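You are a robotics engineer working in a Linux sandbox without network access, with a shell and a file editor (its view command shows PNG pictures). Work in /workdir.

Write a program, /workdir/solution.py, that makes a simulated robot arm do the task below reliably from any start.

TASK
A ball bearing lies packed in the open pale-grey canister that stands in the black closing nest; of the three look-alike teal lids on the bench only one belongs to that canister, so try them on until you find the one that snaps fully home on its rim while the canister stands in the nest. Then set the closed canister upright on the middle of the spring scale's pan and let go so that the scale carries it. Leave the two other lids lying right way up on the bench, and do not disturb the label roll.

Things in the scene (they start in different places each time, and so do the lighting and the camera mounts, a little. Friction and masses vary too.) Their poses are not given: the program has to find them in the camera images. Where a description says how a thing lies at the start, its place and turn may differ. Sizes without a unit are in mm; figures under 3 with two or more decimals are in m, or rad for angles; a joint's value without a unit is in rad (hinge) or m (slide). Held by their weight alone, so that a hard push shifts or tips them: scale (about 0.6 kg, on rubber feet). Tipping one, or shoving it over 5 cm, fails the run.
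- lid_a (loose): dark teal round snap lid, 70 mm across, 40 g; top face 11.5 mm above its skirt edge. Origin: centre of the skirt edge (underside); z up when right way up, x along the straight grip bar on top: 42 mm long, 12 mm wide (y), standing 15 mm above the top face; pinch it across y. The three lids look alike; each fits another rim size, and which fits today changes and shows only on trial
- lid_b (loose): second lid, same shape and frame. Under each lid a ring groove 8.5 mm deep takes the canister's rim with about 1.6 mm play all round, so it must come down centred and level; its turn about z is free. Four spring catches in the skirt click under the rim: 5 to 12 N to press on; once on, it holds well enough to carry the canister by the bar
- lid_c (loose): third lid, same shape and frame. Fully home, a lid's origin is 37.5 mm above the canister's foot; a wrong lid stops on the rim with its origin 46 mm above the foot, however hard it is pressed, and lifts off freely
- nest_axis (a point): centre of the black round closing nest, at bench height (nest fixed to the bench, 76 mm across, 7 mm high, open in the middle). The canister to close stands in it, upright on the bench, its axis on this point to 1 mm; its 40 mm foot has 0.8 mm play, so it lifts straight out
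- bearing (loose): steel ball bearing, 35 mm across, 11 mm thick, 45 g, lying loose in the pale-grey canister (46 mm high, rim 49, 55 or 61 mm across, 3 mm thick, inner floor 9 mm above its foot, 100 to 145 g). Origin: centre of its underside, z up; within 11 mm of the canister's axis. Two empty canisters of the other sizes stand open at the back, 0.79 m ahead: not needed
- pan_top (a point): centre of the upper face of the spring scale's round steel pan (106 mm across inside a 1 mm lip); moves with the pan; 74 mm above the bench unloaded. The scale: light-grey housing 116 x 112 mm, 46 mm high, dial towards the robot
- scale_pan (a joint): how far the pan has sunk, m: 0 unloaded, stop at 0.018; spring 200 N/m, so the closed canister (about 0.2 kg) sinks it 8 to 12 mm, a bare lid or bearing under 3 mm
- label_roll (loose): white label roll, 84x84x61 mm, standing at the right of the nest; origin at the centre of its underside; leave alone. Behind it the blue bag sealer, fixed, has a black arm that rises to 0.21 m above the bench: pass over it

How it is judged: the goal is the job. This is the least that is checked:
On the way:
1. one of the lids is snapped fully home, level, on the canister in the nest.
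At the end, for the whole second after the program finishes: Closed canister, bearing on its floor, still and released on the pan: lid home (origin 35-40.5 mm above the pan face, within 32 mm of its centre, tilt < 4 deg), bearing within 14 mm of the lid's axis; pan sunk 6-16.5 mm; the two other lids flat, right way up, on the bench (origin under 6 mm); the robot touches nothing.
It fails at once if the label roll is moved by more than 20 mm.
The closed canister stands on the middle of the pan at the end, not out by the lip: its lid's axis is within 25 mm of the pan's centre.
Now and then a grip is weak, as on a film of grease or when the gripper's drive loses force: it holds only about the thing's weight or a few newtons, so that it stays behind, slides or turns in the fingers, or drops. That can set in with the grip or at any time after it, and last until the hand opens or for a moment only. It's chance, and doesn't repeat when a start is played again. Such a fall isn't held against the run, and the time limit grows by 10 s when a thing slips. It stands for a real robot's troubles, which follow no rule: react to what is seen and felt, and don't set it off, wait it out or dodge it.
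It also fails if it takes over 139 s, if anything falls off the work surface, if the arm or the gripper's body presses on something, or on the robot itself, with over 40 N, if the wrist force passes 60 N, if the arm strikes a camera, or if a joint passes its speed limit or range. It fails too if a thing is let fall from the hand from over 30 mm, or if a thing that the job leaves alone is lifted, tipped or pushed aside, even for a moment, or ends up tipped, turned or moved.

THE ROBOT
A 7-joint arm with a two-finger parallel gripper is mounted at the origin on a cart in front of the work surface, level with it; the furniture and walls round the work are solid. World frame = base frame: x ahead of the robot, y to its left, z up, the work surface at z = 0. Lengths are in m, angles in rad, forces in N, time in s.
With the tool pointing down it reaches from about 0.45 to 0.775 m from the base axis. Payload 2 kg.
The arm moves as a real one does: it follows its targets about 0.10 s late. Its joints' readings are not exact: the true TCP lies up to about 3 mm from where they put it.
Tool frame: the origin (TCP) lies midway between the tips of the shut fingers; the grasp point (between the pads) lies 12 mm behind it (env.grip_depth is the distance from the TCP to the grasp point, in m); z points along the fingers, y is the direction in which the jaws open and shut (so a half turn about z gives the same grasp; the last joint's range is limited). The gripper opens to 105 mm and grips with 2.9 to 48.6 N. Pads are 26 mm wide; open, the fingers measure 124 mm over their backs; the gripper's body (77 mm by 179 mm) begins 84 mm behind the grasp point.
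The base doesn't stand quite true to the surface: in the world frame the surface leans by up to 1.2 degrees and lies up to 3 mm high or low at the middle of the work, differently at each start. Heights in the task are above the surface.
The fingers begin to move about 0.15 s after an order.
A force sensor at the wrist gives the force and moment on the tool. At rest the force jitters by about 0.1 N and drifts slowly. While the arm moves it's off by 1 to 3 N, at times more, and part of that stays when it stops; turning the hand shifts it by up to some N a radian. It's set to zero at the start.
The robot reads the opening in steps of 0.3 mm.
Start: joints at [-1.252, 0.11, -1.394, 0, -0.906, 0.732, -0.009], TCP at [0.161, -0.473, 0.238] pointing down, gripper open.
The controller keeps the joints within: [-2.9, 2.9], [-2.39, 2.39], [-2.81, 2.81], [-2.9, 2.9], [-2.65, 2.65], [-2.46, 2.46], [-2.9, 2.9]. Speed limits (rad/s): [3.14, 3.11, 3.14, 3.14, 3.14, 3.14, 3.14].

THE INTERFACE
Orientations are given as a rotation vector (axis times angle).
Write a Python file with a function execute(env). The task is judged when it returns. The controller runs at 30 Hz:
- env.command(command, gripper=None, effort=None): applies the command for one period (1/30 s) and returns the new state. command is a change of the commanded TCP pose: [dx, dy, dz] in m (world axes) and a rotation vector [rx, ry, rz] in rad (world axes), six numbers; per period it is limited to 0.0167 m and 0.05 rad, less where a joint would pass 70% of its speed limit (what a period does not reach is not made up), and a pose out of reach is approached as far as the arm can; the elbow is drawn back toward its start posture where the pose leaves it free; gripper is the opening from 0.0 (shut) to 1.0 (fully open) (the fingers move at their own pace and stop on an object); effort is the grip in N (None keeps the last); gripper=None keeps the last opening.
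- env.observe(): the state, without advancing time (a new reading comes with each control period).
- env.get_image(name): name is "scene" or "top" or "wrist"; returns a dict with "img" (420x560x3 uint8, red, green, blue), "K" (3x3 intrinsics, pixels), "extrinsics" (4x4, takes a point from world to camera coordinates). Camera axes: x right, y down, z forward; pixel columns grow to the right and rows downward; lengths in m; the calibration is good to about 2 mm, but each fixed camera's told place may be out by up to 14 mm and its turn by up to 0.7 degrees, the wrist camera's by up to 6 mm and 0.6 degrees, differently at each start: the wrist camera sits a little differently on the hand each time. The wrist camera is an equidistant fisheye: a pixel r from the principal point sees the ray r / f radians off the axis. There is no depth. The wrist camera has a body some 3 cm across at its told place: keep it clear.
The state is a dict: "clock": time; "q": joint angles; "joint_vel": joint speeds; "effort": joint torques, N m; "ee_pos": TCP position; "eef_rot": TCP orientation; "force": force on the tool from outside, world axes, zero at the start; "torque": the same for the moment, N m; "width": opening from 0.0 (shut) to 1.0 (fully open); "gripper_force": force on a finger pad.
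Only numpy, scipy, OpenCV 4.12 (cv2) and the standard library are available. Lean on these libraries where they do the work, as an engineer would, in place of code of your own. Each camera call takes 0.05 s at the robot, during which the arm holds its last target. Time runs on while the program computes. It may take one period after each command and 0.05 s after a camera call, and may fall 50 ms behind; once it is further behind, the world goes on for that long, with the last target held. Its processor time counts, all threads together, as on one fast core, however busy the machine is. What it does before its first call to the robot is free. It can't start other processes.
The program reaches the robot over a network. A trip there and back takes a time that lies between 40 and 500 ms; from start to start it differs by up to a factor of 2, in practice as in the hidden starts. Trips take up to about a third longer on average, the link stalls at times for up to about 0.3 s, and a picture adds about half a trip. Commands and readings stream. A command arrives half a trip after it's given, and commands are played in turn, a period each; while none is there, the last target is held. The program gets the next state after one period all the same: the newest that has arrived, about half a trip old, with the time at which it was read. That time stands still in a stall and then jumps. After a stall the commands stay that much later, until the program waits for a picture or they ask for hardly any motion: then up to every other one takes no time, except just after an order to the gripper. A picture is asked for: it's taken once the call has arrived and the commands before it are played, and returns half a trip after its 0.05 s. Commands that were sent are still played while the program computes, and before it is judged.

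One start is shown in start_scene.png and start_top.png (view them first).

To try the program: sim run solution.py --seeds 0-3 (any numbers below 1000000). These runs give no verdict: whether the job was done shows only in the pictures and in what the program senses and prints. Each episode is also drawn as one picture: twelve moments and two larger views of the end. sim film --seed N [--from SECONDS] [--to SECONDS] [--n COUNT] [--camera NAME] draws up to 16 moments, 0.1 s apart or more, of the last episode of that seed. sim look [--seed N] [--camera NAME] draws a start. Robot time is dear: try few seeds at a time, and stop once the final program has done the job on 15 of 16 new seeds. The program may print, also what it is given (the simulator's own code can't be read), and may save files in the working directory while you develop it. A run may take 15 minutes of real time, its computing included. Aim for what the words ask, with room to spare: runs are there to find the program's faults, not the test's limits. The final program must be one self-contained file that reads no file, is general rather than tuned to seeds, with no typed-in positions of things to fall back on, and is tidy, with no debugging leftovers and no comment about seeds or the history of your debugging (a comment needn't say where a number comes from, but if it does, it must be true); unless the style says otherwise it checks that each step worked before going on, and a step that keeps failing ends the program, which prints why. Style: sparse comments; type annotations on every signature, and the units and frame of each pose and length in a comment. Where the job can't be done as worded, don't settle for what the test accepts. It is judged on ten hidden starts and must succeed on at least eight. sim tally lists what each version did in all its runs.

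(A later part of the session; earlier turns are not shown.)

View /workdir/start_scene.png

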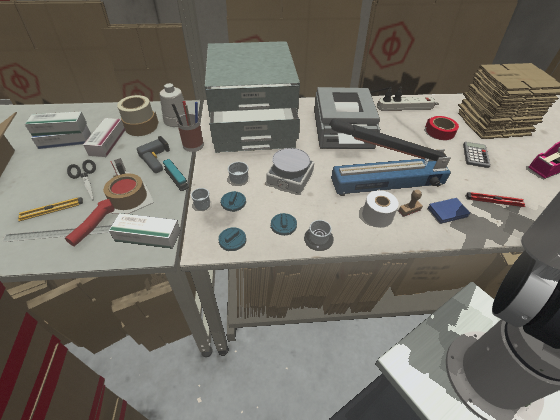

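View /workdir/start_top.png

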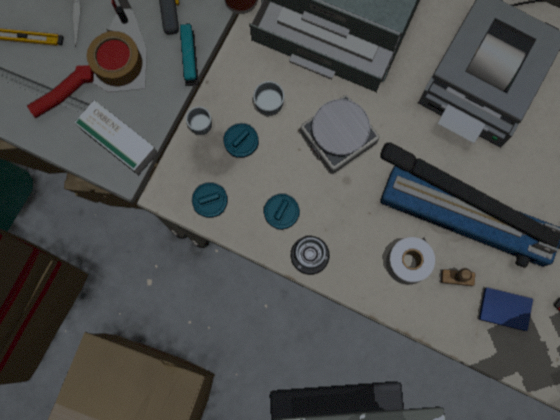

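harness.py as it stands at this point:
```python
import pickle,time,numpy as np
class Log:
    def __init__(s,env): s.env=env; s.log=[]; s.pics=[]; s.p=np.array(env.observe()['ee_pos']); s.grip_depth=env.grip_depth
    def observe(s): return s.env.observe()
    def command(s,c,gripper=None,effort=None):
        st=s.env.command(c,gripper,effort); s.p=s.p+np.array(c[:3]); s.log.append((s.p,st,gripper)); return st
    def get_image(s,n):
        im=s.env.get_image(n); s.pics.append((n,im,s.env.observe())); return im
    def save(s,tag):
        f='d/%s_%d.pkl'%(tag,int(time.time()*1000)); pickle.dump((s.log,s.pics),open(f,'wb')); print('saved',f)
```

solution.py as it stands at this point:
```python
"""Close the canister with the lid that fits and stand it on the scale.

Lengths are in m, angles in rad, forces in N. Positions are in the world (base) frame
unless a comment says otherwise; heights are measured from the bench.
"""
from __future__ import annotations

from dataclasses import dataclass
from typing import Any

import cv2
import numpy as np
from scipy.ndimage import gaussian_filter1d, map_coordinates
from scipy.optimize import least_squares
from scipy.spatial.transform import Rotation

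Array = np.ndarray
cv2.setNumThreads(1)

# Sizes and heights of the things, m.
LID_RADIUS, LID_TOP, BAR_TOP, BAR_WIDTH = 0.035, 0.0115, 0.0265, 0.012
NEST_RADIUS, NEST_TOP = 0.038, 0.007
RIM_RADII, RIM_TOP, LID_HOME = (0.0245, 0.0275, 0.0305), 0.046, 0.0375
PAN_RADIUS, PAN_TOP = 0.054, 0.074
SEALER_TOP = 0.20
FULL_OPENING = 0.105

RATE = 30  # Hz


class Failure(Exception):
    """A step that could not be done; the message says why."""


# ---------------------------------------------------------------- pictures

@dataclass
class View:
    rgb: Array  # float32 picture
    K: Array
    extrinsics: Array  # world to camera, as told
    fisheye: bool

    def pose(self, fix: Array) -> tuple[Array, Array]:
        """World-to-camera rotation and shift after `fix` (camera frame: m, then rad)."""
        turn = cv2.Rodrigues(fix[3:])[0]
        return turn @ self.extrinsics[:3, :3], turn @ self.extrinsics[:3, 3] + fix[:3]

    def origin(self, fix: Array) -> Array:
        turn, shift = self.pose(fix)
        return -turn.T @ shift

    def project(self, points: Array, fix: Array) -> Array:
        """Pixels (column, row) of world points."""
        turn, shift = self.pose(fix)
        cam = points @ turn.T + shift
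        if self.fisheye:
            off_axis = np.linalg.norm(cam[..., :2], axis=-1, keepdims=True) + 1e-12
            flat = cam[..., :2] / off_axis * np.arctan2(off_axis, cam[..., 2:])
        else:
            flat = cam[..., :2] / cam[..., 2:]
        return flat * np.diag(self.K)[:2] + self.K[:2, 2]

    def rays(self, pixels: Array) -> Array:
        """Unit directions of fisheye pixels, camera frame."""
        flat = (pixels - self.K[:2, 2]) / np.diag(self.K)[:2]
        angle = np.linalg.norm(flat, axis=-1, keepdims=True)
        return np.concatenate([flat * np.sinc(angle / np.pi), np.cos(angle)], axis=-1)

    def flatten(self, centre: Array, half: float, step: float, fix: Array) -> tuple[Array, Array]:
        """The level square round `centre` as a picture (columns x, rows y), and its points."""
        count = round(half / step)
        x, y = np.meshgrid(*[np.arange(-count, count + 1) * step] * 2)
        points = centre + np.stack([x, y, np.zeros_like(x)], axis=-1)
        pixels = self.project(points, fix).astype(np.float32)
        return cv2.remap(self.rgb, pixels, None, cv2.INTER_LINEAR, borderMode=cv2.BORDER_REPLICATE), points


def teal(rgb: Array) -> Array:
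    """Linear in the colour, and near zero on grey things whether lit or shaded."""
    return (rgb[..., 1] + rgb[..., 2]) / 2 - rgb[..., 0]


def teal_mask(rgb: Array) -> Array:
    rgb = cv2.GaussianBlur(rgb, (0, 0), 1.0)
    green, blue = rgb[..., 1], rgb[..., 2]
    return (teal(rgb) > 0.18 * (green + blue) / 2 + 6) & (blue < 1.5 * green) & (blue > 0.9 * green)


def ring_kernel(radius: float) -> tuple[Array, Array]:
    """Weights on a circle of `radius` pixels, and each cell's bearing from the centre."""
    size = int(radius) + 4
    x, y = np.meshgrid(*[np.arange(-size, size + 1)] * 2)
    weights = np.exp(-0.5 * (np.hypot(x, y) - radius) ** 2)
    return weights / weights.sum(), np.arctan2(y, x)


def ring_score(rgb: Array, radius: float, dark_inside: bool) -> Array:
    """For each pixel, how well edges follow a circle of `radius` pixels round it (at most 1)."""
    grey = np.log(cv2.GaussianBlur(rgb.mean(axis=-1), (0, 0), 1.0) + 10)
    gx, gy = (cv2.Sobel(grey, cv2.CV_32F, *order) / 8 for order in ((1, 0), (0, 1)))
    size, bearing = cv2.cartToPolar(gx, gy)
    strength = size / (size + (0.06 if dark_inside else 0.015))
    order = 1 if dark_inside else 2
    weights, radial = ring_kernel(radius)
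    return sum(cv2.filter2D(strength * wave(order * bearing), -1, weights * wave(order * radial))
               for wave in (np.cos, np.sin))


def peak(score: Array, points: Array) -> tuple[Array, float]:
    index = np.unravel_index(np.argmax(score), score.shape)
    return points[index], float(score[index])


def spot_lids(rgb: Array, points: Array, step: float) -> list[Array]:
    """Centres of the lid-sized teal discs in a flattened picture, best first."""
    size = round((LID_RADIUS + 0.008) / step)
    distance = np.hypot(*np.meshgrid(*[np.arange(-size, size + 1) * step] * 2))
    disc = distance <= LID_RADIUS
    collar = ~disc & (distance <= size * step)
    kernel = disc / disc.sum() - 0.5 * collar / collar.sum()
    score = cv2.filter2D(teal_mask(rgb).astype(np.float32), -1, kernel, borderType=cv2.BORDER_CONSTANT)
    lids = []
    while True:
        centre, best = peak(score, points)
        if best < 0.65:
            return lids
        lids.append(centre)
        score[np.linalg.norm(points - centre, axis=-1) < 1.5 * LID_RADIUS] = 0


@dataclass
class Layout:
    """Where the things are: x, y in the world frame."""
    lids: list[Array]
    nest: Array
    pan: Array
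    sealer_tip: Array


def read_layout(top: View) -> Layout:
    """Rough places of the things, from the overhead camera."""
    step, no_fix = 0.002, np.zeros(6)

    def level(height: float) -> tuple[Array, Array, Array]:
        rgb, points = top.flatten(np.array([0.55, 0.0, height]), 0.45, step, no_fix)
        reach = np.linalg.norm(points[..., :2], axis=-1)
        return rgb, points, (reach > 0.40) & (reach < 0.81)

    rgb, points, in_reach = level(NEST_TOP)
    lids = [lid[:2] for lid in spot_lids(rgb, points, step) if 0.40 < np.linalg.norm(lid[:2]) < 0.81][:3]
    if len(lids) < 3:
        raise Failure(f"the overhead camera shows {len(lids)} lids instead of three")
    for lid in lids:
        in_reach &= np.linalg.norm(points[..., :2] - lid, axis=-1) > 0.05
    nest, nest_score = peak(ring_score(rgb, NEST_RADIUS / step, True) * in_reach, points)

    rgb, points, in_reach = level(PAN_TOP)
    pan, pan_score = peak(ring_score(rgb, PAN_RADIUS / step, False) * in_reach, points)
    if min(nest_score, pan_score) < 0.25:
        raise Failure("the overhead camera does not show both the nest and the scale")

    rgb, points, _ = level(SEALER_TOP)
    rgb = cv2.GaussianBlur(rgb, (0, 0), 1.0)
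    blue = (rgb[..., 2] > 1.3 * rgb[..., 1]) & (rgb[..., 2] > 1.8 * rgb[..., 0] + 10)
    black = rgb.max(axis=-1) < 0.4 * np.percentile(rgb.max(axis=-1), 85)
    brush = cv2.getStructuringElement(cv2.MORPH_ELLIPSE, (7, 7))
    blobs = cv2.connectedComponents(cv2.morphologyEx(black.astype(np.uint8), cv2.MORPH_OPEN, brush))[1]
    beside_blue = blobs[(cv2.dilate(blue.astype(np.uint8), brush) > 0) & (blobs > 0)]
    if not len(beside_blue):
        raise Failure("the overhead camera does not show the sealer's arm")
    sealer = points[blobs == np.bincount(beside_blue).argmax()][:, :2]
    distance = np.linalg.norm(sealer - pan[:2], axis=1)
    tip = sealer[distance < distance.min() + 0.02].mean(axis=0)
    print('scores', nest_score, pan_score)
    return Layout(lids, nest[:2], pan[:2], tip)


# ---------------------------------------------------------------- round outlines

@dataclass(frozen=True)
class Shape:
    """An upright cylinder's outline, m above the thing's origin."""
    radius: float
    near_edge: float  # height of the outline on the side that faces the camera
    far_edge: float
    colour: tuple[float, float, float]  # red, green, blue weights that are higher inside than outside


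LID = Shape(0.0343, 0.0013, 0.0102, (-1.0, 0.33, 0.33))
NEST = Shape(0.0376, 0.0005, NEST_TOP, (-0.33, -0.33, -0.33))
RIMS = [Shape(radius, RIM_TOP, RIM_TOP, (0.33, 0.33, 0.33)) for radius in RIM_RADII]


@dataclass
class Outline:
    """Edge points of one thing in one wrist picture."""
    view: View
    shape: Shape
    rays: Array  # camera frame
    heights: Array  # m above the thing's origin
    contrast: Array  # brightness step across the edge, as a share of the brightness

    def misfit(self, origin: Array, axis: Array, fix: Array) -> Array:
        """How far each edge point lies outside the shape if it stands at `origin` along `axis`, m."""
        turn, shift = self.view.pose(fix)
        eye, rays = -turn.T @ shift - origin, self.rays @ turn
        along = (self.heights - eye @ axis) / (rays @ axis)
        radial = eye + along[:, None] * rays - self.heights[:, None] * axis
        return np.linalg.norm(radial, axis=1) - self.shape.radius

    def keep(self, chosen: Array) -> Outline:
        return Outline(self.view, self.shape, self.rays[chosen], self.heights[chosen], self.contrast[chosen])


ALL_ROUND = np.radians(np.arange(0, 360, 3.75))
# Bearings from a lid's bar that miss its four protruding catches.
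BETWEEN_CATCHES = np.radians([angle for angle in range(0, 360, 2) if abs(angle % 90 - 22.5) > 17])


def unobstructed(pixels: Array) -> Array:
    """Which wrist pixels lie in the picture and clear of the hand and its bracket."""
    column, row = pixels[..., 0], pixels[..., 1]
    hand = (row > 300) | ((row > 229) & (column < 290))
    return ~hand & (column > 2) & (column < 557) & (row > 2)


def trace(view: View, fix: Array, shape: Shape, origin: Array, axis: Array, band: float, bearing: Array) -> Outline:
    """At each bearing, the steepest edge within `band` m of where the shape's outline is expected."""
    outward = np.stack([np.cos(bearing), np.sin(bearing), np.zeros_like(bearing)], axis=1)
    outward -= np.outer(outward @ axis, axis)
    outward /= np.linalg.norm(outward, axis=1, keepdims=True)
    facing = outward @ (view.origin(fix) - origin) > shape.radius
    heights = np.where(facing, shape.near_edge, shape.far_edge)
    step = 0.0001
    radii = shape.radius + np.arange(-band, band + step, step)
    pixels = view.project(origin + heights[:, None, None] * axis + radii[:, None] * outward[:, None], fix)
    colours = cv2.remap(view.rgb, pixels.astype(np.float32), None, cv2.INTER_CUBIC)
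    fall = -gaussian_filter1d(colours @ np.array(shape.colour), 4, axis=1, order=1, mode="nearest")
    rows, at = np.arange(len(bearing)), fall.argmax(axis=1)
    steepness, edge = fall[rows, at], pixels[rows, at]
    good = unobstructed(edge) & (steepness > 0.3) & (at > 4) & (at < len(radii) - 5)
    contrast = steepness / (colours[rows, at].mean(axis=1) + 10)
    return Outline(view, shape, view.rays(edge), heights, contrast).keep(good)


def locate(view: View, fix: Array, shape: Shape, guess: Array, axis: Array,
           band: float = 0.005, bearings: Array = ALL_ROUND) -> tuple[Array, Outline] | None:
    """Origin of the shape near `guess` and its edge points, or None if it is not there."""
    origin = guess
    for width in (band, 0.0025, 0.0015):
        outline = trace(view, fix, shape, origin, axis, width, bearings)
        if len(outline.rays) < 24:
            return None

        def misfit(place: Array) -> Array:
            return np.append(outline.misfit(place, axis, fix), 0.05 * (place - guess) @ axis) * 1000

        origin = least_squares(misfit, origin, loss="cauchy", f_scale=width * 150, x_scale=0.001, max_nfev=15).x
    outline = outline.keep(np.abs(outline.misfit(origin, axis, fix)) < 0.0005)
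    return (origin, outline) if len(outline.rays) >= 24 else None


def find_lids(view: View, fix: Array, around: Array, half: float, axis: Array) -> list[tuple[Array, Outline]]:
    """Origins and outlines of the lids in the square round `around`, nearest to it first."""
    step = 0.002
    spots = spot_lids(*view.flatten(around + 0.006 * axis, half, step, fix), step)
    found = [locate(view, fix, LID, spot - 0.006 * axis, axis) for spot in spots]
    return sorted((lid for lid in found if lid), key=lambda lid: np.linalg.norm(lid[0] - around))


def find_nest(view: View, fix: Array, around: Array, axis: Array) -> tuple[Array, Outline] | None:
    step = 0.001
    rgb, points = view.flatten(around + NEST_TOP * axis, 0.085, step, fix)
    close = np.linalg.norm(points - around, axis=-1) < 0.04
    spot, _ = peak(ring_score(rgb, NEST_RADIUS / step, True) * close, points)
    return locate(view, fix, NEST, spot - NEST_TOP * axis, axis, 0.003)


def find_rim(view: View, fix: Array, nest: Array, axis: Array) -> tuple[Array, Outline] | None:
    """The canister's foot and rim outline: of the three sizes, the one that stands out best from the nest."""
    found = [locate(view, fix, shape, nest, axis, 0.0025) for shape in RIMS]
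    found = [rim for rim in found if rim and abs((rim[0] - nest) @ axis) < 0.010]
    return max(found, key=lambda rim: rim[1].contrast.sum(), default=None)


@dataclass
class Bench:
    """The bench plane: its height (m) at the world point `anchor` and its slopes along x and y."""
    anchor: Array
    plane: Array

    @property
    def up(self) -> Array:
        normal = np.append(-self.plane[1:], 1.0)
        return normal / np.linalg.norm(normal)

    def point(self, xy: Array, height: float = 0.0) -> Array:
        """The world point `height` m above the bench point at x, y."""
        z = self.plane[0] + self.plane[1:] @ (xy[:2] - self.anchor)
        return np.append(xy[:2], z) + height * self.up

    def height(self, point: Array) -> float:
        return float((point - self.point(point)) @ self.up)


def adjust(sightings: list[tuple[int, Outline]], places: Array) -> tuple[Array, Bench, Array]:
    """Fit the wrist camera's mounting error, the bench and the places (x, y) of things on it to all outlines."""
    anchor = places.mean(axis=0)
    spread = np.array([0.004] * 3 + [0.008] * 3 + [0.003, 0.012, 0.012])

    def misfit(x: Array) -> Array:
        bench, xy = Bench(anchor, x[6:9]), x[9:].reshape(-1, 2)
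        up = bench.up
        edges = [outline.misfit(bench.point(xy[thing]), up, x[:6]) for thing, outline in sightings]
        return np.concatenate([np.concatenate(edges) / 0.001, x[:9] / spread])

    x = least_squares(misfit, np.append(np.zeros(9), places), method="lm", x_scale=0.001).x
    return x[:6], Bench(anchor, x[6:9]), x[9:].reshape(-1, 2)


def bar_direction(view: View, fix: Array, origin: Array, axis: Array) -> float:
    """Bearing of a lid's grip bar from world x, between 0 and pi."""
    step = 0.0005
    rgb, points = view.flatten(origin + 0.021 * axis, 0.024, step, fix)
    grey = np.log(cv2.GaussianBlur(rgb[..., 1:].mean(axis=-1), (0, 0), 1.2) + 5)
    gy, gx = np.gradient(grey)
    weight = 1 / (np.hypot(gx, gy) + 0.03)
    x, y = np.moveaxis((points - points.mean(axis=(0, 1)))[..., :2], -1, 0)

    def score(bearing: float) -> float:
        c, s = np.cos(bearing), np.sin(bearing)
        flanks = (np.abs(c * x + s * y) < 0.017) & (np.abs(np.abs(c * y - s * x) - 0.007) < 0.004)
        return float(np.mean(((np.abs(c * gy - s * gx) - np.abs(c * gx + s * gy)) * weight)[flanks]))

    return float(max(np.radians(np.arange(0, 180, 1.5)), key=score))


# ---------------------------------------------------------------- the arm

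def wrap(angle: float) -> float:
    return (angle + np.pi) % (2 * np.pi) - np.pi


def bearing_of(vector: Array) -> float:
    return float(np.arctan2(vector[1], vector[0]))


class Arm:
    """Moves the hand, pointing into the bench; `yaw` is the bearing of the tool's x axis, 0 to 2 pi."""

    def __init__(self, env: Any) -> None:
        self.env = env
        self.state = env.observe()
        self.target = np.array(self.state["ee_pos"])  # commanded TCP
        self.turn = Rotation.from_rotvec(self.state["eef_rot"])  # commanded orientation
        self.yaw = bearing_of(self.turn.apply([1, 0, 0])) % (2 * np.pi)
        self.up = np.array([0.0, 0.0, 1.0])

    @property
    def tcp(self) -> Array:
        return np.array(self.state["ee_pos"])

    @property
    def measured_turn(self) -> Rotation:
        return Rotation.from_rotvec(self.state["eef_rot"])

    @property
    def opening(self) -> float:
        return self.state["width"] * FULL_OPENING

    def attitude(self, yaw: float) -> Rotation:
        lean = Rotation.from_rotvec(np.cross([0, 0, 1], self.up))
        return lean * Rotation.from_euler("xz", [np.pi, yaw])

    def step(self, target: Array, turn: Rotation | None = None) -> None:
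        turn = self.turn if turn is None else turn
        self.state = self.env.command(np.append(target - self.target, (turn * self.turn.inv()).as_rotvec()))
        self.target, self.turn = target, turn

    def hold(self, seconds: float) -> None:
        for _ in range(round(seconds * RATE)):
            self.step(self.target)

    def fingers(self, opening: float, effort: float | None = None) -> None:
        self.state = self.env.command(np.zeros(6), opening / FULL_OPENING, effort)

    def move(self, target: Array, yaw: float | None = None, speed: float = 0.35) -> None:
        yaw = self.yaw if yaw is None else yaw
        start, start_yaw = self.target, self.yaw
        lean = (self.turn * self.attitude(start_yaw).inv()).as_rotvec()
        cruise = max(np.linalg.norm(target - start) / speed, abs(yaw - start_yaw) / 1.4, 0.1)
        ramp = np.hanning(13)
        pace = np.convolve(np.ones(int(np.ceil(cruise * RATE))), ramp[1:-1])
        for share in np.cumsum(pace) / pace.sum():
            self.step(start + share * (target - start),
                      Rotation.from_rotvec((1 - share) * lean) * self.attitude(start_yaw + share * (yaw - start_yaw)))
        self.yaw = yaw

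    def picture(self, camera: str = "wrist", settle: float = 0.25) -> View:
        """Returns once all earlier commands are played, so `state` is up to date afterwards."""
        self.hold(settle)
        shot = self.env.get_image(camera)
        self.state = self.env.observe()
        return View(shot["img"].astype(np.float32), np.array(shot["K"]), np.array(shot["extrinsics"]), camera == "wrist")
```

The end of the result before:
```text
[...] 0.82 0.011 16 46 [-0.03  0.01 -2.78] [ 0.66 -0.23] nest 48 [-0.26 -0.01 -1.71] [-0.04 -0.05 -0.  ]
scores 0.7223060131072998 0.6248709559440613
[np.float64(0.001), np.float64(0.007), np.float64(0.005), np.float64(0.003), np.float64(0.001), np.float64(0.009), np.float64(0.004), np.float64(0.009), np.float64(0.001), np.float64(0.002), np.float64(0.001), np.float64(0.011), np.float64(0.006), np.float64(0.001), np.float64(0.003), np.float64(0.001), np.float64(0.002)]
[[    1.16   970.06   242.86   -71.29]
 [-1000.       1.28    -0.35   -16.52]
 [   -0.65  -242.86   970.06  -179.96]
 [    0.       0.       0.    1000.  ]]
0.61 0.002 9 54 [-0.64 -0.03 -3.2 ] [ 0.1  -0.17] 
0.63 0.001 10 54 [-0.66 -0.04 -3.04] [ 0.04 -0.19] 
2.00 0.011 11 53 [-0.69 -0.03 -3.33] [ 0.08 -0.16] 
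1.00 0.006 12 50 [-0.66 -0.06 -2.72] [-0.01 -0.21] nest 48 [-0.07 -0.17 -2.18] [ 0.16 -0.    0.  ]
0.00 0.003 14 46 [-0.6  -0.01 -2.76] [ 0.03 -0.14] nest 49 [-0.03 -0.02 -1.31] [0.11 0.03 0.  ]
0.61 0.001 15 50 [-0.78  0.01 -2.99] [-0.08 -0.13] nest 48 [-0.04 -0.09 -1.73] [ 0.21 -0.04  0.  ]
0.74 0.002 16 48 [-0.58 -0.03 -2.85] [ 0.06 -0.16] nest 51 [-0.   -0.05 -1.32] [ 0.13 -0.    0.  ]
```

```bash
cd /workdir; python3 - <<'E'
s=open('solution.py').read()
s=s.replace("LID = Shape(0.0343, 0.0013, 0.0102,","LID = Shape(0.0346, 0.0013, 0.0106,")
s=s.replace("    print('scores', nest_score, pan_score)\n","")
s=s[:s.index("# ---------------------------------------------------------------- the arm")]
s=s.replace('''    """A step that could not be done; the message says why."""
''','''    """A step that could not be done; the message says why."""


class Slip(Exception):
    """The hand does not hold the lid as it should; it is worth gripping again."""
''')
s=s.replace('''def find_rim(''','''def find_pan(view: View, fix: Array, around: Array) -> Array | None:
    """Centre of the pan's face, near `around`."""
    step = 0.001
    rgb, points = view.flatten(around, 0.10, step, fix)
    close = np.linalg.norm(points - around, axis=-1) < 0.04
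    spot, score = peak(ring_score(rgb, PAN_RADIUS / step, False) * close, points)
    return spot if score > 0.25 else None


def find_rim(''')
s+='''# ---------------------------------------------------------------- the arm

def wrap(angle: float) -> float:
    return (angle + np.pi) % (2 * np.pi) - np.pi


def bearing_of(vector: Array) -> float:
    return float(np.arctan2(vector[1], vector[0]))


def heading(bearing: float) -> Array:
    return np.array([np.cos(bearing), np.sin(bearing)])


def gap(a: Array, b: Array) -> float:
    """Distance between two points in x and y."""
    return float(np.linalg.norm(a[:2] - b[:2]))


def reachable_yaw(bearing: float, xy: Array) -> float:
    """The yaw nearest to `bearing` that the last joint allows with the TCP at x, y."""
    middle = bearing_of(xy) + np.pi
    return middle + float(np.clip(wrap(bearing - middle), -2.75, 2.75))


def detour(start: Array, end: Array, obstacle: Array, clearance: float) -> list[Array]:
    """A waypoint (x, y) round the obstacle, if the straight way passes too near it."""
    way = end[:2] - start[:2]
    share = (obstacle - start[:2]) @ way / (way @ way + 1e-9)
    aside = start[:2] + share * way - obstacle
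    if not 0.1 < share < 0.9 or np.linalg.norm(aside) > clearance:
        return []
    return [obstacle + aside / np.linalg.norm(aside) * (clearance + 0.01)]


class Arm:
    """Moves the hand, pointing into the bench. Yaw is the bearing of the tool's x axis, unwrapped."""

    def __init__(self, env: Any) -> None:
        self.env = env
        self.state = env.observe()
        self.target = self.tcp  # commanded TCP
        self.turn = Rotation.from_rotvec(self.state["eef_rot"])  # commanded orientation
        self.yaw = bearing_of(self.turn.apply([1, 0, 0])) % (2 * np.pi)
        self.up = np.array([0.0, 0.0, 1.0])
        self.last_held = self.tcp  # TCP when something was last between the fingers
        tool = np.eye(4)
        tool[:3, :3], tool[:3, 3] = self.turn.as_matrix(), self.tcp
        self.tool_to_camera = self.picture(settle=0).extrinsics @ tool

    @property
    def tcp(self) -> Array:
        return np.array(self.state["ee_pos"])

    @property
    def opening(self) -> float:
        return self.state["width"] * FULL_OPENING

    @property
    def empty(self) -> bool:
        return self.opening < BAR_WIDTH / 2

    def tool_pose(self, view: View) -> Array:
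        """Tool-to-world transform at the moment of a wrist picture."""
        return np.linalg.inv(view.extrinsics) @ self.tool_to_camera

    def attitude(self, yaw: float) -> Rotation:
        lean = Rotation.from_rotvec(np.cross([0, 0, 1], self.up))
        return lean * Rotation.from_euler("xz", [np.pi, yaw])

    def step(self, target: Array, turn: Rotation) -> None:
        self.state = self.env.command(np.append(target - self.target, (turn * self.turn.inv()).as_rotvec()))
        self.target, self.turn = target, turn
        if not self.empty:
            self.last_held = self.tcp

    def hold(self, seconds: float) -> None:
        for _ in range(round(seconds * RATE)):
            self.step(self.target, self.turn)

    def fingers(self, opening: float) -> None:
        self.state = self.env.command(np.zeros(6), opening / FULL_OPENING, GRIP_FORCE)

    def move(self, target: Array, yaw: float | None = None, speed: float = 0.35) -> None:
        """A straight move with soft ends; `speed` in m/s."""
        start, start_yaw = self.target, self.yaw
        self.yaw = start_yaw if yaw is None else yaw
        lean = (self.turn * self.attitude(start_yaw).inv()).as_rotvec()
        seconds = max(np.linalg.norm(target - start) / speed, abs(self.yaw - start_yaw) / 1.4, 0.05)
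        pace = np.convolve(np.ones(int(np.ceil(seconds * RATE))), np.hanning(13)[1:-1])
        for share in np.cumsum(pace) / pace.sum():
            attitude = self.attitude(start_yaw + share * (self.yaw - start_yaw))
            self.step(start + share * (target - start), Rotation.from_rotvec((1 - share) * lean) * attitude)

    def picture(self, camera: str = "wrist", settle: float = 0.3) -> View:
        """Returns once all earlier commands are played, so `state` is up to date afterwards."""
        self.hold(settle)
        shot = self.env.get_image(camera)
        self.state = self.env.observe()
        return View(shot["img"].astype(np.float32), np.array(shot["K"]), np.array(shot["extrinsics"]),
                    camera == "wrist")

    def push(self, depth: float, force: float) -> bool:
        """From rest, go down by up to `depth` m until `force` N is felt; True if it was.

        The target never leads the measured TCP by more than PUSH_LEAD, which bounds the force
        however late the readings come.
        """
        start, free_force = self.target, self.state["force"] @ self.up
        travelled = 0.0
        for _ in range(round((depth / 0.002 + 2) * RATE)):
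            reached = (start - self.tcp) @ self.up
            if self.state["force"] @ self.up - free_force > force:
                return True
            if reached > depth - 0.001:
                break
            travelled = max(travelled, min(travelled + 0.008 / RATE, reached + PUSH_LEAD, depth))
            self.step(start - travelled * self.up, self.turn)
        return False


# ---------------------------------------------------------------- the job

@dataclass
class Lid:
    name: str
    home: Array  # x, y of its place on the bench
    origin: Array  # where it was last seen or let go
    bar: float  # bearing of its grip bar


class Job:
    def __init__(self, env: Any) -> None:
        self.arm = Arm(env)
        self.gripping = False
        layout = read_layout(self.arm.picture("top", settle=0))
        self.sealer_tip = layout.sealer_tip
        self.survey(layout)

    # ---- looking

    def camera_over(self, xy: Array, z: float, yaw: float) -> View:
        """A wrist picture from straight above x, y, with the TCP at world height z."""
        offset = self.arm.attitude(yaw).apply(np.linalg.inv(self.arm.tool_to_camera)[:3, 3])
        self.arm.move(np.append(xy[:2] - offset[:2], z), yaw)
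        return self.arm.picture()

    def survey(self, layout: Layout) -> None:
        """Calibrate the wrist camera and place the bench, the lids, the canister and the pan."""
        arm, up, no_fix = self.arm, self.arm.up, np.zeros(6)
        arm.fingers(APPROACH_OPENING)
        arm.move(np.append(arm.target[:2], OVER_SEALER + 0.02))
        overview = self.camera_over((layout.nest + layout.pan) / 2, OVER_SEALER + 0.02, np.radians(110))
        seen = find_nest(overview, no_fix, np.append(layout.nest, 0), up)
        if seen is None:
            raise Failure("the wrist camera does not show the nest")
        nest = np.append(seen[0][:2], 0)
        lids = np.array(layout.lids) + nest[:2] - layout.nest
        middle = np.append(lids.mean(axis=0), 0)
        nest_views = [self.camera_over(nest, 0.125, np.radians(yaw)) for yaw in (100, 150, 200)]
        lid_views = [self.camera_over(middle, 0.14, np.radians(yaw)) for yaw in (200, 255, 310)]

        nest_index, rim_index = 3, 4
        sightings = [(nest_index, seen[1])]
        for view in nest_views:
            if seen := find_nest(view, no_fix, nest, up):
                sightings.append((nest_index, seen[1]))
                if rim := find_rim(view, no_fix, seen[0], up):
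                    sightings.append((rim_index, rim[1]))
        for view in [overview, *nest_views, *lid_views]:
            for origin, outline in find_lids(view, no_fix, middle, 0.17, up):
                sightings.append((int(np.linalg.norm(lids - origin[:2], axis=1).argmin()), outline))
        if np.bincount([thing for thing, _ in sightings], minlength=5).min() < 2:
            raise Failure("the wrist camera did not see each lid and the canister's rim twice")
        self.fix, self.bench, places = adjust(sightings, np.vstack([lids, nest[:2], nest[:2]]))
        self.canister = places[rim_index]
        if gap(self.canister, places[nest_index]) > 0.0025:
            raise Failure("the canister is not seen in the middle of the nest")
        arm.up = self.bench.up

        pan = find_pan(overview, self.fix, self.bench.point(layout.pan, PAN_TOP))
        if pan is None:
            raise Failure("the wrist camera does not show the scale's pan")
        self.pan = (pan - PAN_TOP * arm.up)[:2]

        self.lids = []
        for index in sorted(range(3), key=lambda i: gap(places[i], self.canister)):
            origin = self.bench.point(places[index])
            views = [outline.view for thing, outline in sightings if thing == index]
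            view = min(views, key=lambda v: gap(v.origin(self.fix), origin))
            bar = bar_direction(view, self.fix, origin, arm.up)
            self.lids.append(Lid(f"lid {len(self.lids) + 1}", places[index], origin, bar))

    def spot(self, lid: Lid, view: View, half: float) -> Array | None:
        """The lid's origin if it shows within `half` m of where it was, on the bench, canister or pan."""
        others = [other.origin for other in self.lids if other is not lid]
        for height in (self.bench.height(lid.origin), 0.0, RIM_TOP, ON_PAN):
            around = self.bench.point(lid.origin, height)
            for origin, outline in find_lids(view, self.fix, around, half, self.arm.up):
                if len(outline.rays) > 35 and all(gap(origin, other) > 0.02 for other in others):
                    return origin
        return None

    def find(self, lid: Lid) -> None:
        """Look at the lid from close above and update its pose, searching from higher up if it has gone."""
        for _ in range(3):
            yaw = self.grasp_yaw(lid)
            expected = lid.origin
            self.travel(expected[:2] + 0.015 * heading(yaw), self.bench.height(expected) + 0.14, yaw)
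            view = self.arm.picture()
            origin = self.spot(lid, view, 0.10)
            lid.origin = self.search(lid) if origin is None else origin
            if origin is not None and np.linalg.norm(origin - expected) < 0.02:
                lid.bar = bar_direction(view, self.fix, origin, self.arm.up)
                return
        raise Failure(f"{lid.name} cannot be made out from close by")

    def search(self, lid: Lid) -> Array:
        self.arm.move(np.append(self.arm.target[:2], OVER_SEALER + 0.02))
        for yaw in np.radians([270, 180]):
            origin = self.spot(lid, self.camera_over(lid.origin, OVER_SEALER + 0.02, yaw), 0.25)
            if origin is not None:
                return origin
        raise Failure(f"{lid.name} is nowhere to be seen lying right way up")

    def held_origin(self, view: View) -> Array | None:
        """Origin of the lid between the fingers, tool frame."""
        tool = self.arm.tool_pose(view)
        axis, bearings = -tool[:3, 2], BETWEEN_CATCHES + bearing_of(tool[:3, 0])
        found = [locate(view, self.fix, LID, tool[:3, 3] - (LID_TOP + slide) * axis, axis, 0.004, bearings)
                 for slide in (0.0, 0.010)]
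        best = max(filter(None, found), key=lambda lid: len(lid[1].rays), default=None)
        return None if best is None else tool[:3, :3].T @ (best[0] - tool[:3, 3])

    def check_grip(self) -> Array:
        """Offset from the TCP to the held lid's origin, world axes; raises Slip unless the grip is sound."""
        arm = self.arm
        view = arm.picture()
        if arm.empty:
            raise Slip("it has left the fingers")
        held = self.held_origin(view)
        if held is None:
            raise Slip("it has turned in the fingers")
        if abs(held[2] - LID_TOP) > 0.004 or np.linalg.norm(held[:2]) > 0.004:
            raise Slip("it has slid in the fingers")
        if arm.state["gripper_force"] < GRIP_FORCE / 3:
            raise Slip("the grip has lost its force")
        return arm.turn.apply([held[0], held[1], LID_TOP])

    # ---- moving

    def facing_sealer(self, xy: Array) -> float:
        """The yaw that turns the hand's flat back to the sealer's arm, and the camera away from it."""
        return reachable_yaw(bearing_of(self.sealer_tip - xy[:2]), xy)

    def clears_sealer(self, tcp: Array, yaw: float) -> bool:
        x, y, _ = self.arm.attitude(yaw).inv().apply(np.append(self.sealer_tip - tcp[:2], 0))
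        return self.bench.height(tcp) > 0.125 or abs(y) > 0.11 or not -0.11 < x < 0.055

    def grasp_yaw(self, lid: Lid) -> float:
        """Of the two yaws that pinch the bar, the reachable one that suits the sealer and the nest best."""
        yaws = [reachable_yaw(lid.bar + half_turn, lid.origin) for half_turn in (0, np.pi)]
        return min(yaws, key=lambda yaw: (abs(np.sin(yaw - lid.bar)) > 0.1, not self.clears_sealer(lid.origin, yaw),
                                          abs(yaw - self.facing_sealer(self.canister))))

    def travel(self, xy: Array, height: float, yaw: float, speed: float = 0.35) -> None:
        """Take the TCP to `height` above the bench at x, y: up first, then round what is in the way."""
        arm, bench = self.arm, self.bench
        level = max(height, bench.height(arm.target))
        if level > bench.height(arm.target) + 0.002:
            arm.move(arm.target + (level - bench.height(arm.target)) * arm.up, speed=speed)
        stops = detour(arm.target, xy, self.sealer_tip, 0.085)
        if level < PAN_TOP + 0.03:
            stops = detour(arm.target, xy, self.pan, PAN_RADIUS + LID_RADIUS + 0.012) or stops
        for stop in stops:
            arm.move(bench.point(stop, level), (arm.yaw + yaw) / 2, speed)
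        arm.move(bench.point(xy, level), yaw, speed)
        if level > height + 0.002:
            arm.move(bench.point(xy, height), speed=speed)

    def pick(self, lid: Lid) -> None:
        """Touch the fingertips down on the top face of a lid just found, and pinch its bar."""
        arm, bench = self.arm, self.bench
        yaw, height = self.grasp_yaw(lid), bench.height(lid.origin)
        if not self.clears_sealer(lid.origin, yaw):
            raise Failure(f"{lid.name} lies where the hand would strike the sealer")
        arm.move(lid.origin + 0.08 * arm.up, yaw)
        arm.move(lid.origin + (LID_TOP + 0.009) * arm.up, speed=0.2)
        arm.picture()
        if not arm.push(0.03, 4.0):
            raise Slip("the fingers did not come down on it")
        touched = bench.height(arm.tcp) - LID_TOP
        if not self.height_known and abs(height) < 0.006:
            self.correct_height(touched)
        arm.move(arm.tcp + 0.001 * arm.up)
        lid.origin = arm.tcp - LID_TOP * arm.up
        self.gripping = True
        arm.fingers(0.0)
        arm.picture(settle=0.7)
        if abs(arm.opening - BAR_WIDTH) > 0.002:
            raise Slip(f"the fingers closed to {arm.opening * 1000:.0f} mm instead of on its bar")

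    def correct_height(self, error: float) -> None:
        """Pictures cannot tell the bench's height from the camera's: the first touch settles both."""
        self.bench.plane[0] += error
        self.fix[:3] += error * self.arm.tool_to_camera[:3, 2]
        for lid in self.lids:
            lid.origin = lid.origin + error * self.arm.up
        self.height_known = True

    def lift(self) -> Array:
        """Raise the held lid straight up, clear of the rim or the nest, and check the grip."""
        self.arm.move(self.arm.target + 0.014 * self.arm.up, speed=0.04)
        return self.check_grip()

    def release(self, lid: Lid) -> None:
        """Lower whatever is in the hand until it is carried, and open."""
        arm = self.arm
        if arm.empty:
            lid.origin = self.bench.point(arm.last_held)
        else:
            lid.origin, lid.bar = arm.tcp - LID_TOP * arm.up, arm.yaw
        arm.fingers(APPROACH_OPENING)
        self.gripping = False
        arm.hold(0.6)
        arm.move(arm.target + 0.02 * arm.up, speed=0.06)

    def recover(self, lid: Lid, slip: Slip) -> None:
        """Put down what is still in the hand where it is, so that it can be found and gripped again."""
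        print(f"{lid.name}: {slip}; gripping it again")
        self.slips += 1
        if self.slips > MAX_SLIPS:
            raise Failure(f"{lid.name} keeps slipping: {slip}")
        if self.gripping and not self.arm.empty:
            self.arm.push(0.04, 3.0)
        self.release(lid)

    # ---- the steps

    def over_canister(self, lid: Lid) -> bool:
        return gap(lid.origin, self.canister) < 0.02

    def press_on(self, offset: Array) -> bool:
        """Centre the held lid over the rim, `offset` (x, y) aside, and press; True if it went home."""
        arm, bench = self.arm, self.bench
        goal = bench.point(self.canister + offset, RIM_TOP + 0.003) - self.check_grip()
        arm.move(goal, speed=0.05)
        arm.picture()
        miss = goal - arm.tcp
        if gap(goal, arm.tcp) > 0.0004:
            arm.move(arm.target + miss - (miss @ arm.up) * arm.up)
        for _ in range(2):
            arm.push(0.017, PRESS_FORCE)
            arm.picture(settle=0.1)
            height = bench.height(arm.tcp) - LID_TOP
            if not LID_HOME + 0.002 < height < RIM_TOP - 0.002:
                break
        print(f"pressed down to {height * 1000:.1f} mm above the bench")
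        if arm.empty:
            raise Slip("it has left the fingers")
        if height < LID_HOME - 0.003:
            raise Slip("it did not meet the canister")
        arm.move(arm.target + ((arm.tcp - arm.target) @ arm.up + 0.001) * arm.up)
        return height <= LID_HOME + 0.002

    def try_on(self, lid: Lid, offsets: list[Array]) -> bool:
        """Try the lid on the canister, which leaves it in the hand; True if it snapped home."""
        yaw = self.facing_sealer(self.canister)
        while True:
            try:
                self.find(lid)
                self.pick(lid)
                if self.over_canister(lid) and self.bench.height(lid.origin) < LID_HOME + 0.002:
                    return True
                self.lift()
                if not self.over_canister(lid):
                    self.travel(self.canister - 0.05 * heading(yaw), LID_CARRY, yaw, CARRY_SPEED)
                for offset in offsets:
                    self.travel(self.canister, LID_CARRY, yaw, CARRY_SPEED)
                    if self.press_on(offset):
                        return True
                return False
            except Slip as slip:
                self.recover(lid, slip)

    def lies_on_bench(self, lid: Lid) -> bool:
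        neighbours = [other.origin for other in self.lids if other is not lid] + [self.canister]
        return self.bench.height(lid.origin) < 0.005 and all(gap(lid.origin, xy) > 0.074 for xy in neighbours)

    def stands_on_pan(self, lid: Lid) -> bool:
        return gap(lid.origin, self.pan) < 0.012 and abs(self.bench.height(lid.origin) - ON_PAN) < 0.007

    def carry_home(self, lid: Lid) -> None:
        arm = self.arm
        if gap(arm.target, self.canister) < 0.02:
            self.travel(self.canister - 0.05 * heading(arm.yaw), LID_CARRY, arm.yaw, CARRY_SPEED)
        self.travel(lid.home, LID_CARRY, reachable_yaw(arm.yaw, lid.home), CARRY_SPEED)
        arm.move(self.bench.point(lid.home, LID_TOP + 0.014), speed=0.15)
        self.check_grip()
        arm.move(self.bench.point(lid.home, LID_TOP + 0.003), speed=0.05)
        arm.picture(settle=0.2)
        arm.push(0.012, 3.0)

    def carry_to_pan(self, lid: Lid) -> None:
        arm = self.arm
        self.travel(self.pan, CANISTER_CARRY, self.facing_sealer(self.pan), CARRY_SPEED)
        held = self.check_grip()
        arm.move(self.bench.point(self.pan, ON_PAN) - held, speed=0.03)
        arm.picture(settle=0.1)

    def deliver(self, lid: Lid, carry: Callable[[Lid], None], arrived: Callable[[Lid], bool]) -> None:
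        """Carry the lid to its place and let go, until the camera shows it there."""
        for _ in range(MAX_SLIPS):
            try:
                if not self.gripping:
                    self.pick(lid)
                self.lift()
                carry(lid)
                self.release(lid)
            except Slip as slip:
                self.recover(lid, slip)
            self.find(lid)
            if arrived(lid):
                return
        raise Failure(f"{lid.name} does not stay where it is put")

    def close_canister(self) -> Lid:
        """The lid that fits, home on the canister and still in the hand."""
        centred = [np.zeros(2)]
        around = [0.0017 * heading(bearing) for bearing in np.radians([0, 90, 180, 270])]
        for offsets in (centred, around):
            for lid in self.lids:
                if self.try_on(lid, offsets):
                    return lid
                print(f"{lid.name} stops on the rim")
                self.deliver(lid, self.carry_home, self.lies_on_bench)
        raise Failure("none of the three lids snaps home")

    def run(self) -> None:
        lid = self.close_canister()
        print(f"{lid.name} is home")
        self.deliver(lid, self.carry_to_pan, self.stands_on_pan)
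        print(f"the closed canister stands {gap(lid.origin, self.pan) * 1000:.0f} mm from the middle of the pan, "
              f"its lid {self.bench.height(lid.origin) * 1000:.0f} mm above the bench")


def execute(env: Any) -> None:
    try:
        Job(env).run()
    except Failure as failure:
        print(f"Stopped: {failure}")
'''
s=s.replace("from typing import Any","from typing import Any, Callable")
s=s.replace("        self.gripping = False\n        layout","        self.gripping = False\n        self.height_known = False\n        self.slips = 0\n        layout")
s=s.replace('''FULL_OPENING = 0.105

RATE = 30  # Hz
''','''ON_PAN = PAN_TOP - 0.010 + LID_HOME  # the lid's origin once the pan has sunk under the canister

# Heights of the TCP above the bench, m.
OVER_SEALER = 0.24
LID_CARRY = RIM_TOP + 0.012 + LID_TOP
CANISTER_CARRY = PAN_TOP + 0.012 + LID_HOME + LID_TOP

FULL_OPENING, APPROACH_OPENING = 0.105, 0.046  # m between the pads
GRIP_FORCE, PRESS_FORCE = 40.0, 16.0  # N
PUSH_LEAD = 0.0035  # m; the arm yields about 1 mm to 7 N
CARRY_SPEED = 0.25  # m/s
RATE = 30  # Hz
MAX_SLIPS = 6
''')
open('solution.py','w').write(s)
E
cat > dev.py <<'E'
import sys; sys.path.insert(0,'/workdir')
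import numpy as np, solution as S
from harness import Log
np.set_printoptions(precision=1, suppress=True)
def instrument(env):
    def wrapm(name,after=None):
        f=getattr(S.Job,name)
        def g(self,*a,**k):
            r=f(self,*a,**k)
            print('   [%.1f #%d] %s'%(env.observe()['clock'],len(env.pics)-1,name),after(self,r,*a) if after else ''); return r
        setattr(S.Job,name,g)
    wrapm('survey',lambda j,r,L:(j.fix*1000,j.bench.plane*1000,j.canister*1000,j.pan*1000,(j.pan-L.pan-j.canister+L.nest)*1000,j.sealer_tip*1000))
    wrapm('find',lambda j,r,l:(l.origin[:2]*1000,round(j.bench.height(l.origin)*1000,1),round(np.degrees(l.bar))))
    wrapm('held_origin',lambda j,r,v:(None if r is None else r*1000,round(j.arm.state['gripper_force'])))
    wrapm('pick',lambda j,r,l:round(j.bench.height(l.origin)*1000,1)); wrapm('correct_height',lambda j,r,e:round(e*1000,1))
    wrapm('press_on',lambda j,r,o:(j.arm.tcp-j.bench.point(j.canister,j.bench.height(j.arm.tcp)))*1000); wrapm('search',lambda j,r,l:r*1000)
def execute(env):
    env=Log(env); instrument(env)
    try: S.execute(env)
    finally: env.save('run')
E
sim run dev.py --seeds 2-4
```

```text
seed 2: ran (103.26 s, 0.68 s of it while the program computed)
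  peaks (forces smoothed over 0.04 s; joint_speed as a share of its limit): {'wrist_N': 21.36, 'joint_speed': 0.52}
  printed:
       [16.4 #8] survey (array([-0.3,  3.7,  2.5, -1.5,  4.4, -5.9]), array([-1.4, -2.5, 11.9]), array([529.7,  59.4]), array([661., -17.]), array([-0.7,  3.6]), array([610.4, -66.4]))
       [18.3 #9] find (array([534.3, 189.2]), -0.4, 78)
       [23.0 #10] correct_height -0.7
       [24.8 #11] pick -0.1
       [26.4 #12] held_origin (array([ 0.3,  0.2, 10.4]), 48)
       [29.3 #13] held_origin (array([ 0.2,  0.1, 11. ]), 48)
    pressed down to 45.5 mm above the bench
       [33.5 #15] press_on [ 0.5 -0.2 -0. ]
    lid 1 stops on the rim
       [35.1 #16] held_origin (array([ 0.2,  0.1, 11.2]), 48)
       [38.3 #17] held_origin (array([ 0.4,  0.3, 10.9]), 48)
       [44.1 #19] find (array([546.5, 197. ]), -0.3, 122)
       [45.7 #20] find (array([639.3, 141.6]), -0.2, 110)
       [52.0 #22] pick 0.3
       [53.7 #23] held_origin (array([-0.6,  0.3, 10.9]), 46)
       [56.6 #24] held_origin (array([-0.8,  0.1, 11.1]), 46)
    pressed down to 45.3 mm above the bench
       [60.8 #26] press_on [ 2.5 -0.6 -0. ]
    lid 2 stops on the rim
       [62.4 #27] held_origin (array([-0.8,  0.2, 10.9]), 46)
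       [65.8 #28] held_origin (array([-0.6,  0.3, 10.8]), 46)
       [71.5 #30] find (array([650.9, 150.6]), -0.2, 122)
       [74.2 #31] find (array([653.8, 254.6]), 0.7, 9)
       [80.7 #33] pick 0.6
       [82.3 #34] held_origin (array([ 0.4,  0.2, 10.6]), 44)
       [86.0 #35] held_origin (array([ 0.3,  0.2, 11. ]), 44)
    pressed down to 37.1 mm above the bench
       [91.6 #37] press_on [0.8 0.7 0. ]
    lid 3 is home
       [93.3 #38] held_origin (array([ 0.1,  0.2, 10.7]), 44)
       [96.5 #39] held_origin (array([ 0.4,  0.2, 10.7]), 44)
       [101.7 #41] find (array([661.8, -19.2]), 101.3, 44)
    the closed canister stands 2 mm from the middle of the pan, its lid 101 mm above the bench
    saved d/run_1799216431207.pkl
seed 3: ran (115.31 s, 0.64 s of it while the program computed)
  peaks (forces smoothed over 0.04 s; joint_speed as a share of its limit): {'wrist_N': 24.45, 'joint_speed': 0.56}
  printed:
       [17.6 #8] survey (array([ -0.3,  -0.3,   0.2,  -2.6,  -2.5, -12.1]), array([-0.7, 17.3,  4.8]), array([502. ,  14.3]), array([667., -13.]), array([-3. ,  2.7]), array([592.2, -83. ]))
       [19.6 #9] find (array([558.5, 181.9]), 0.3, 6)
       [27.4 #10] correct_height -3.2
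       [29.2 #11] pick -0.1
       [31.0 #12] held_origin (array([ 0.5,  0.1, 10.7]), 45)
       [35.0 #13] held_origin (array([ 0.4,  0.1, 10.7]), 45)
    pressed down to 45.4 mm above the bench
       [39.3 #15] press_on [0.1 0.3 0. ]
    lid 1 stops on the rim
       [41.1 #16] held_origin (array([ 0.5,  0.2, 10.7]), 45)
       [44.7 #17] held_origin (array([ 0.4,  0.2, 10.5]), 45)
       [50.9 #19] find (array([548.6, 171.3]), 0.4, 134)
       [52.6 #20] find (array([666.8, 222.6]), 1.1, 119)
       [59.8 #22] pick 0.1
       [61.5 #23] held_origin (array([-0.6,  0.1, 10.6]), 42)
       [65.1 #24] held_origin (array([-0.6,  0.1, 11. ]), 42)
    pressed down to 45.3 mm above the bench
       [69.7 #26] press_on [ 2.4 -0.6  0. ]
    lid 2 stops on the rim
       [71.4 #27] held_origin (array([-0.8,  0.1, 10.8]), 45)
       [75.5 #28] held_origin (array([-0.8,  0.1, 10.9]), 45)
       [81.7 #30] find (array([655.2, 212. ]), 0.6, 128)
       [84.4 #31] find (array([587.8, 324.4]), 1.0, 27)
       [91.4 #33] pick 0.0
       [93.1 #34] held_origin (array([-0.4,  0.1, 10.5]), 42)
       [96.9 #35] held_origin (array([-0.4,  0.1, 11.1]), 42)
    pressed down to 37.1 mm above the bench
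       [103.1 #37] press_on [ 0.8 -0.2  0. ]
    lid 3 is home
       [104.8 #38] held_origin (array([-0.7,  0.1, 10.3]), 42)
       [108.3 #39] held_origin (array([-0.4,  0.1, 10.8]), 42)
       [113.7 #41] find (array([665.9, -13.7]), 103.4, 32)
    the closed canister stands 1 mm from the middle of the pan, its lid 103 mm above the bench
    saved d/run_1799216452203.pkl
seed 4: stopped at 36.66 s: the force at the wrist passed 60 N (36.66 s, 0.61 s of it while the program computed)
  peaks (forces smoothed over 0.04 s; joint_speed as a share of its limit): {'wrist_N': 60.69, 'joint_speed': 0.51}
  printed:
       [16.3 #8] survey (array([ -0.8,  -2.1,   1.5,  -3.9,   0.4, -17.8]), array([ -1.5, -11.3,  -3.5]), array([493.6, -11.4]), array([670.,  13.]), array([-1.6,  0.4]), array([581. , -67.9]))
       [18.3 #9] find (array([495. , 128.2]), 1.3, 153)
       [22.4 #10] correct_height 2.5
       [24.1 #11] pick -0.1
       [25.7 #12] held_origin (array([-0.7,  0.3, 11.4]), 48)
       [28.5 #13] held_origin (array([ 2.3, -0.2, 17.5]), 48)
    lid 1: it has slid in the fingers; gripping it again
       [35.1 #14] find (array([491.2,  -7.8]), 23.7, 152)
    saved d/run_1799216270327.pkl
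seed 2 drawn, picture: /workdir/pics/film_15_2.png
seed 3 drawn, picture: /workdir/pics/film_15_3.png
seed 4 drawn, picture: /workdir/pics/film_15_4.png
3 run
```

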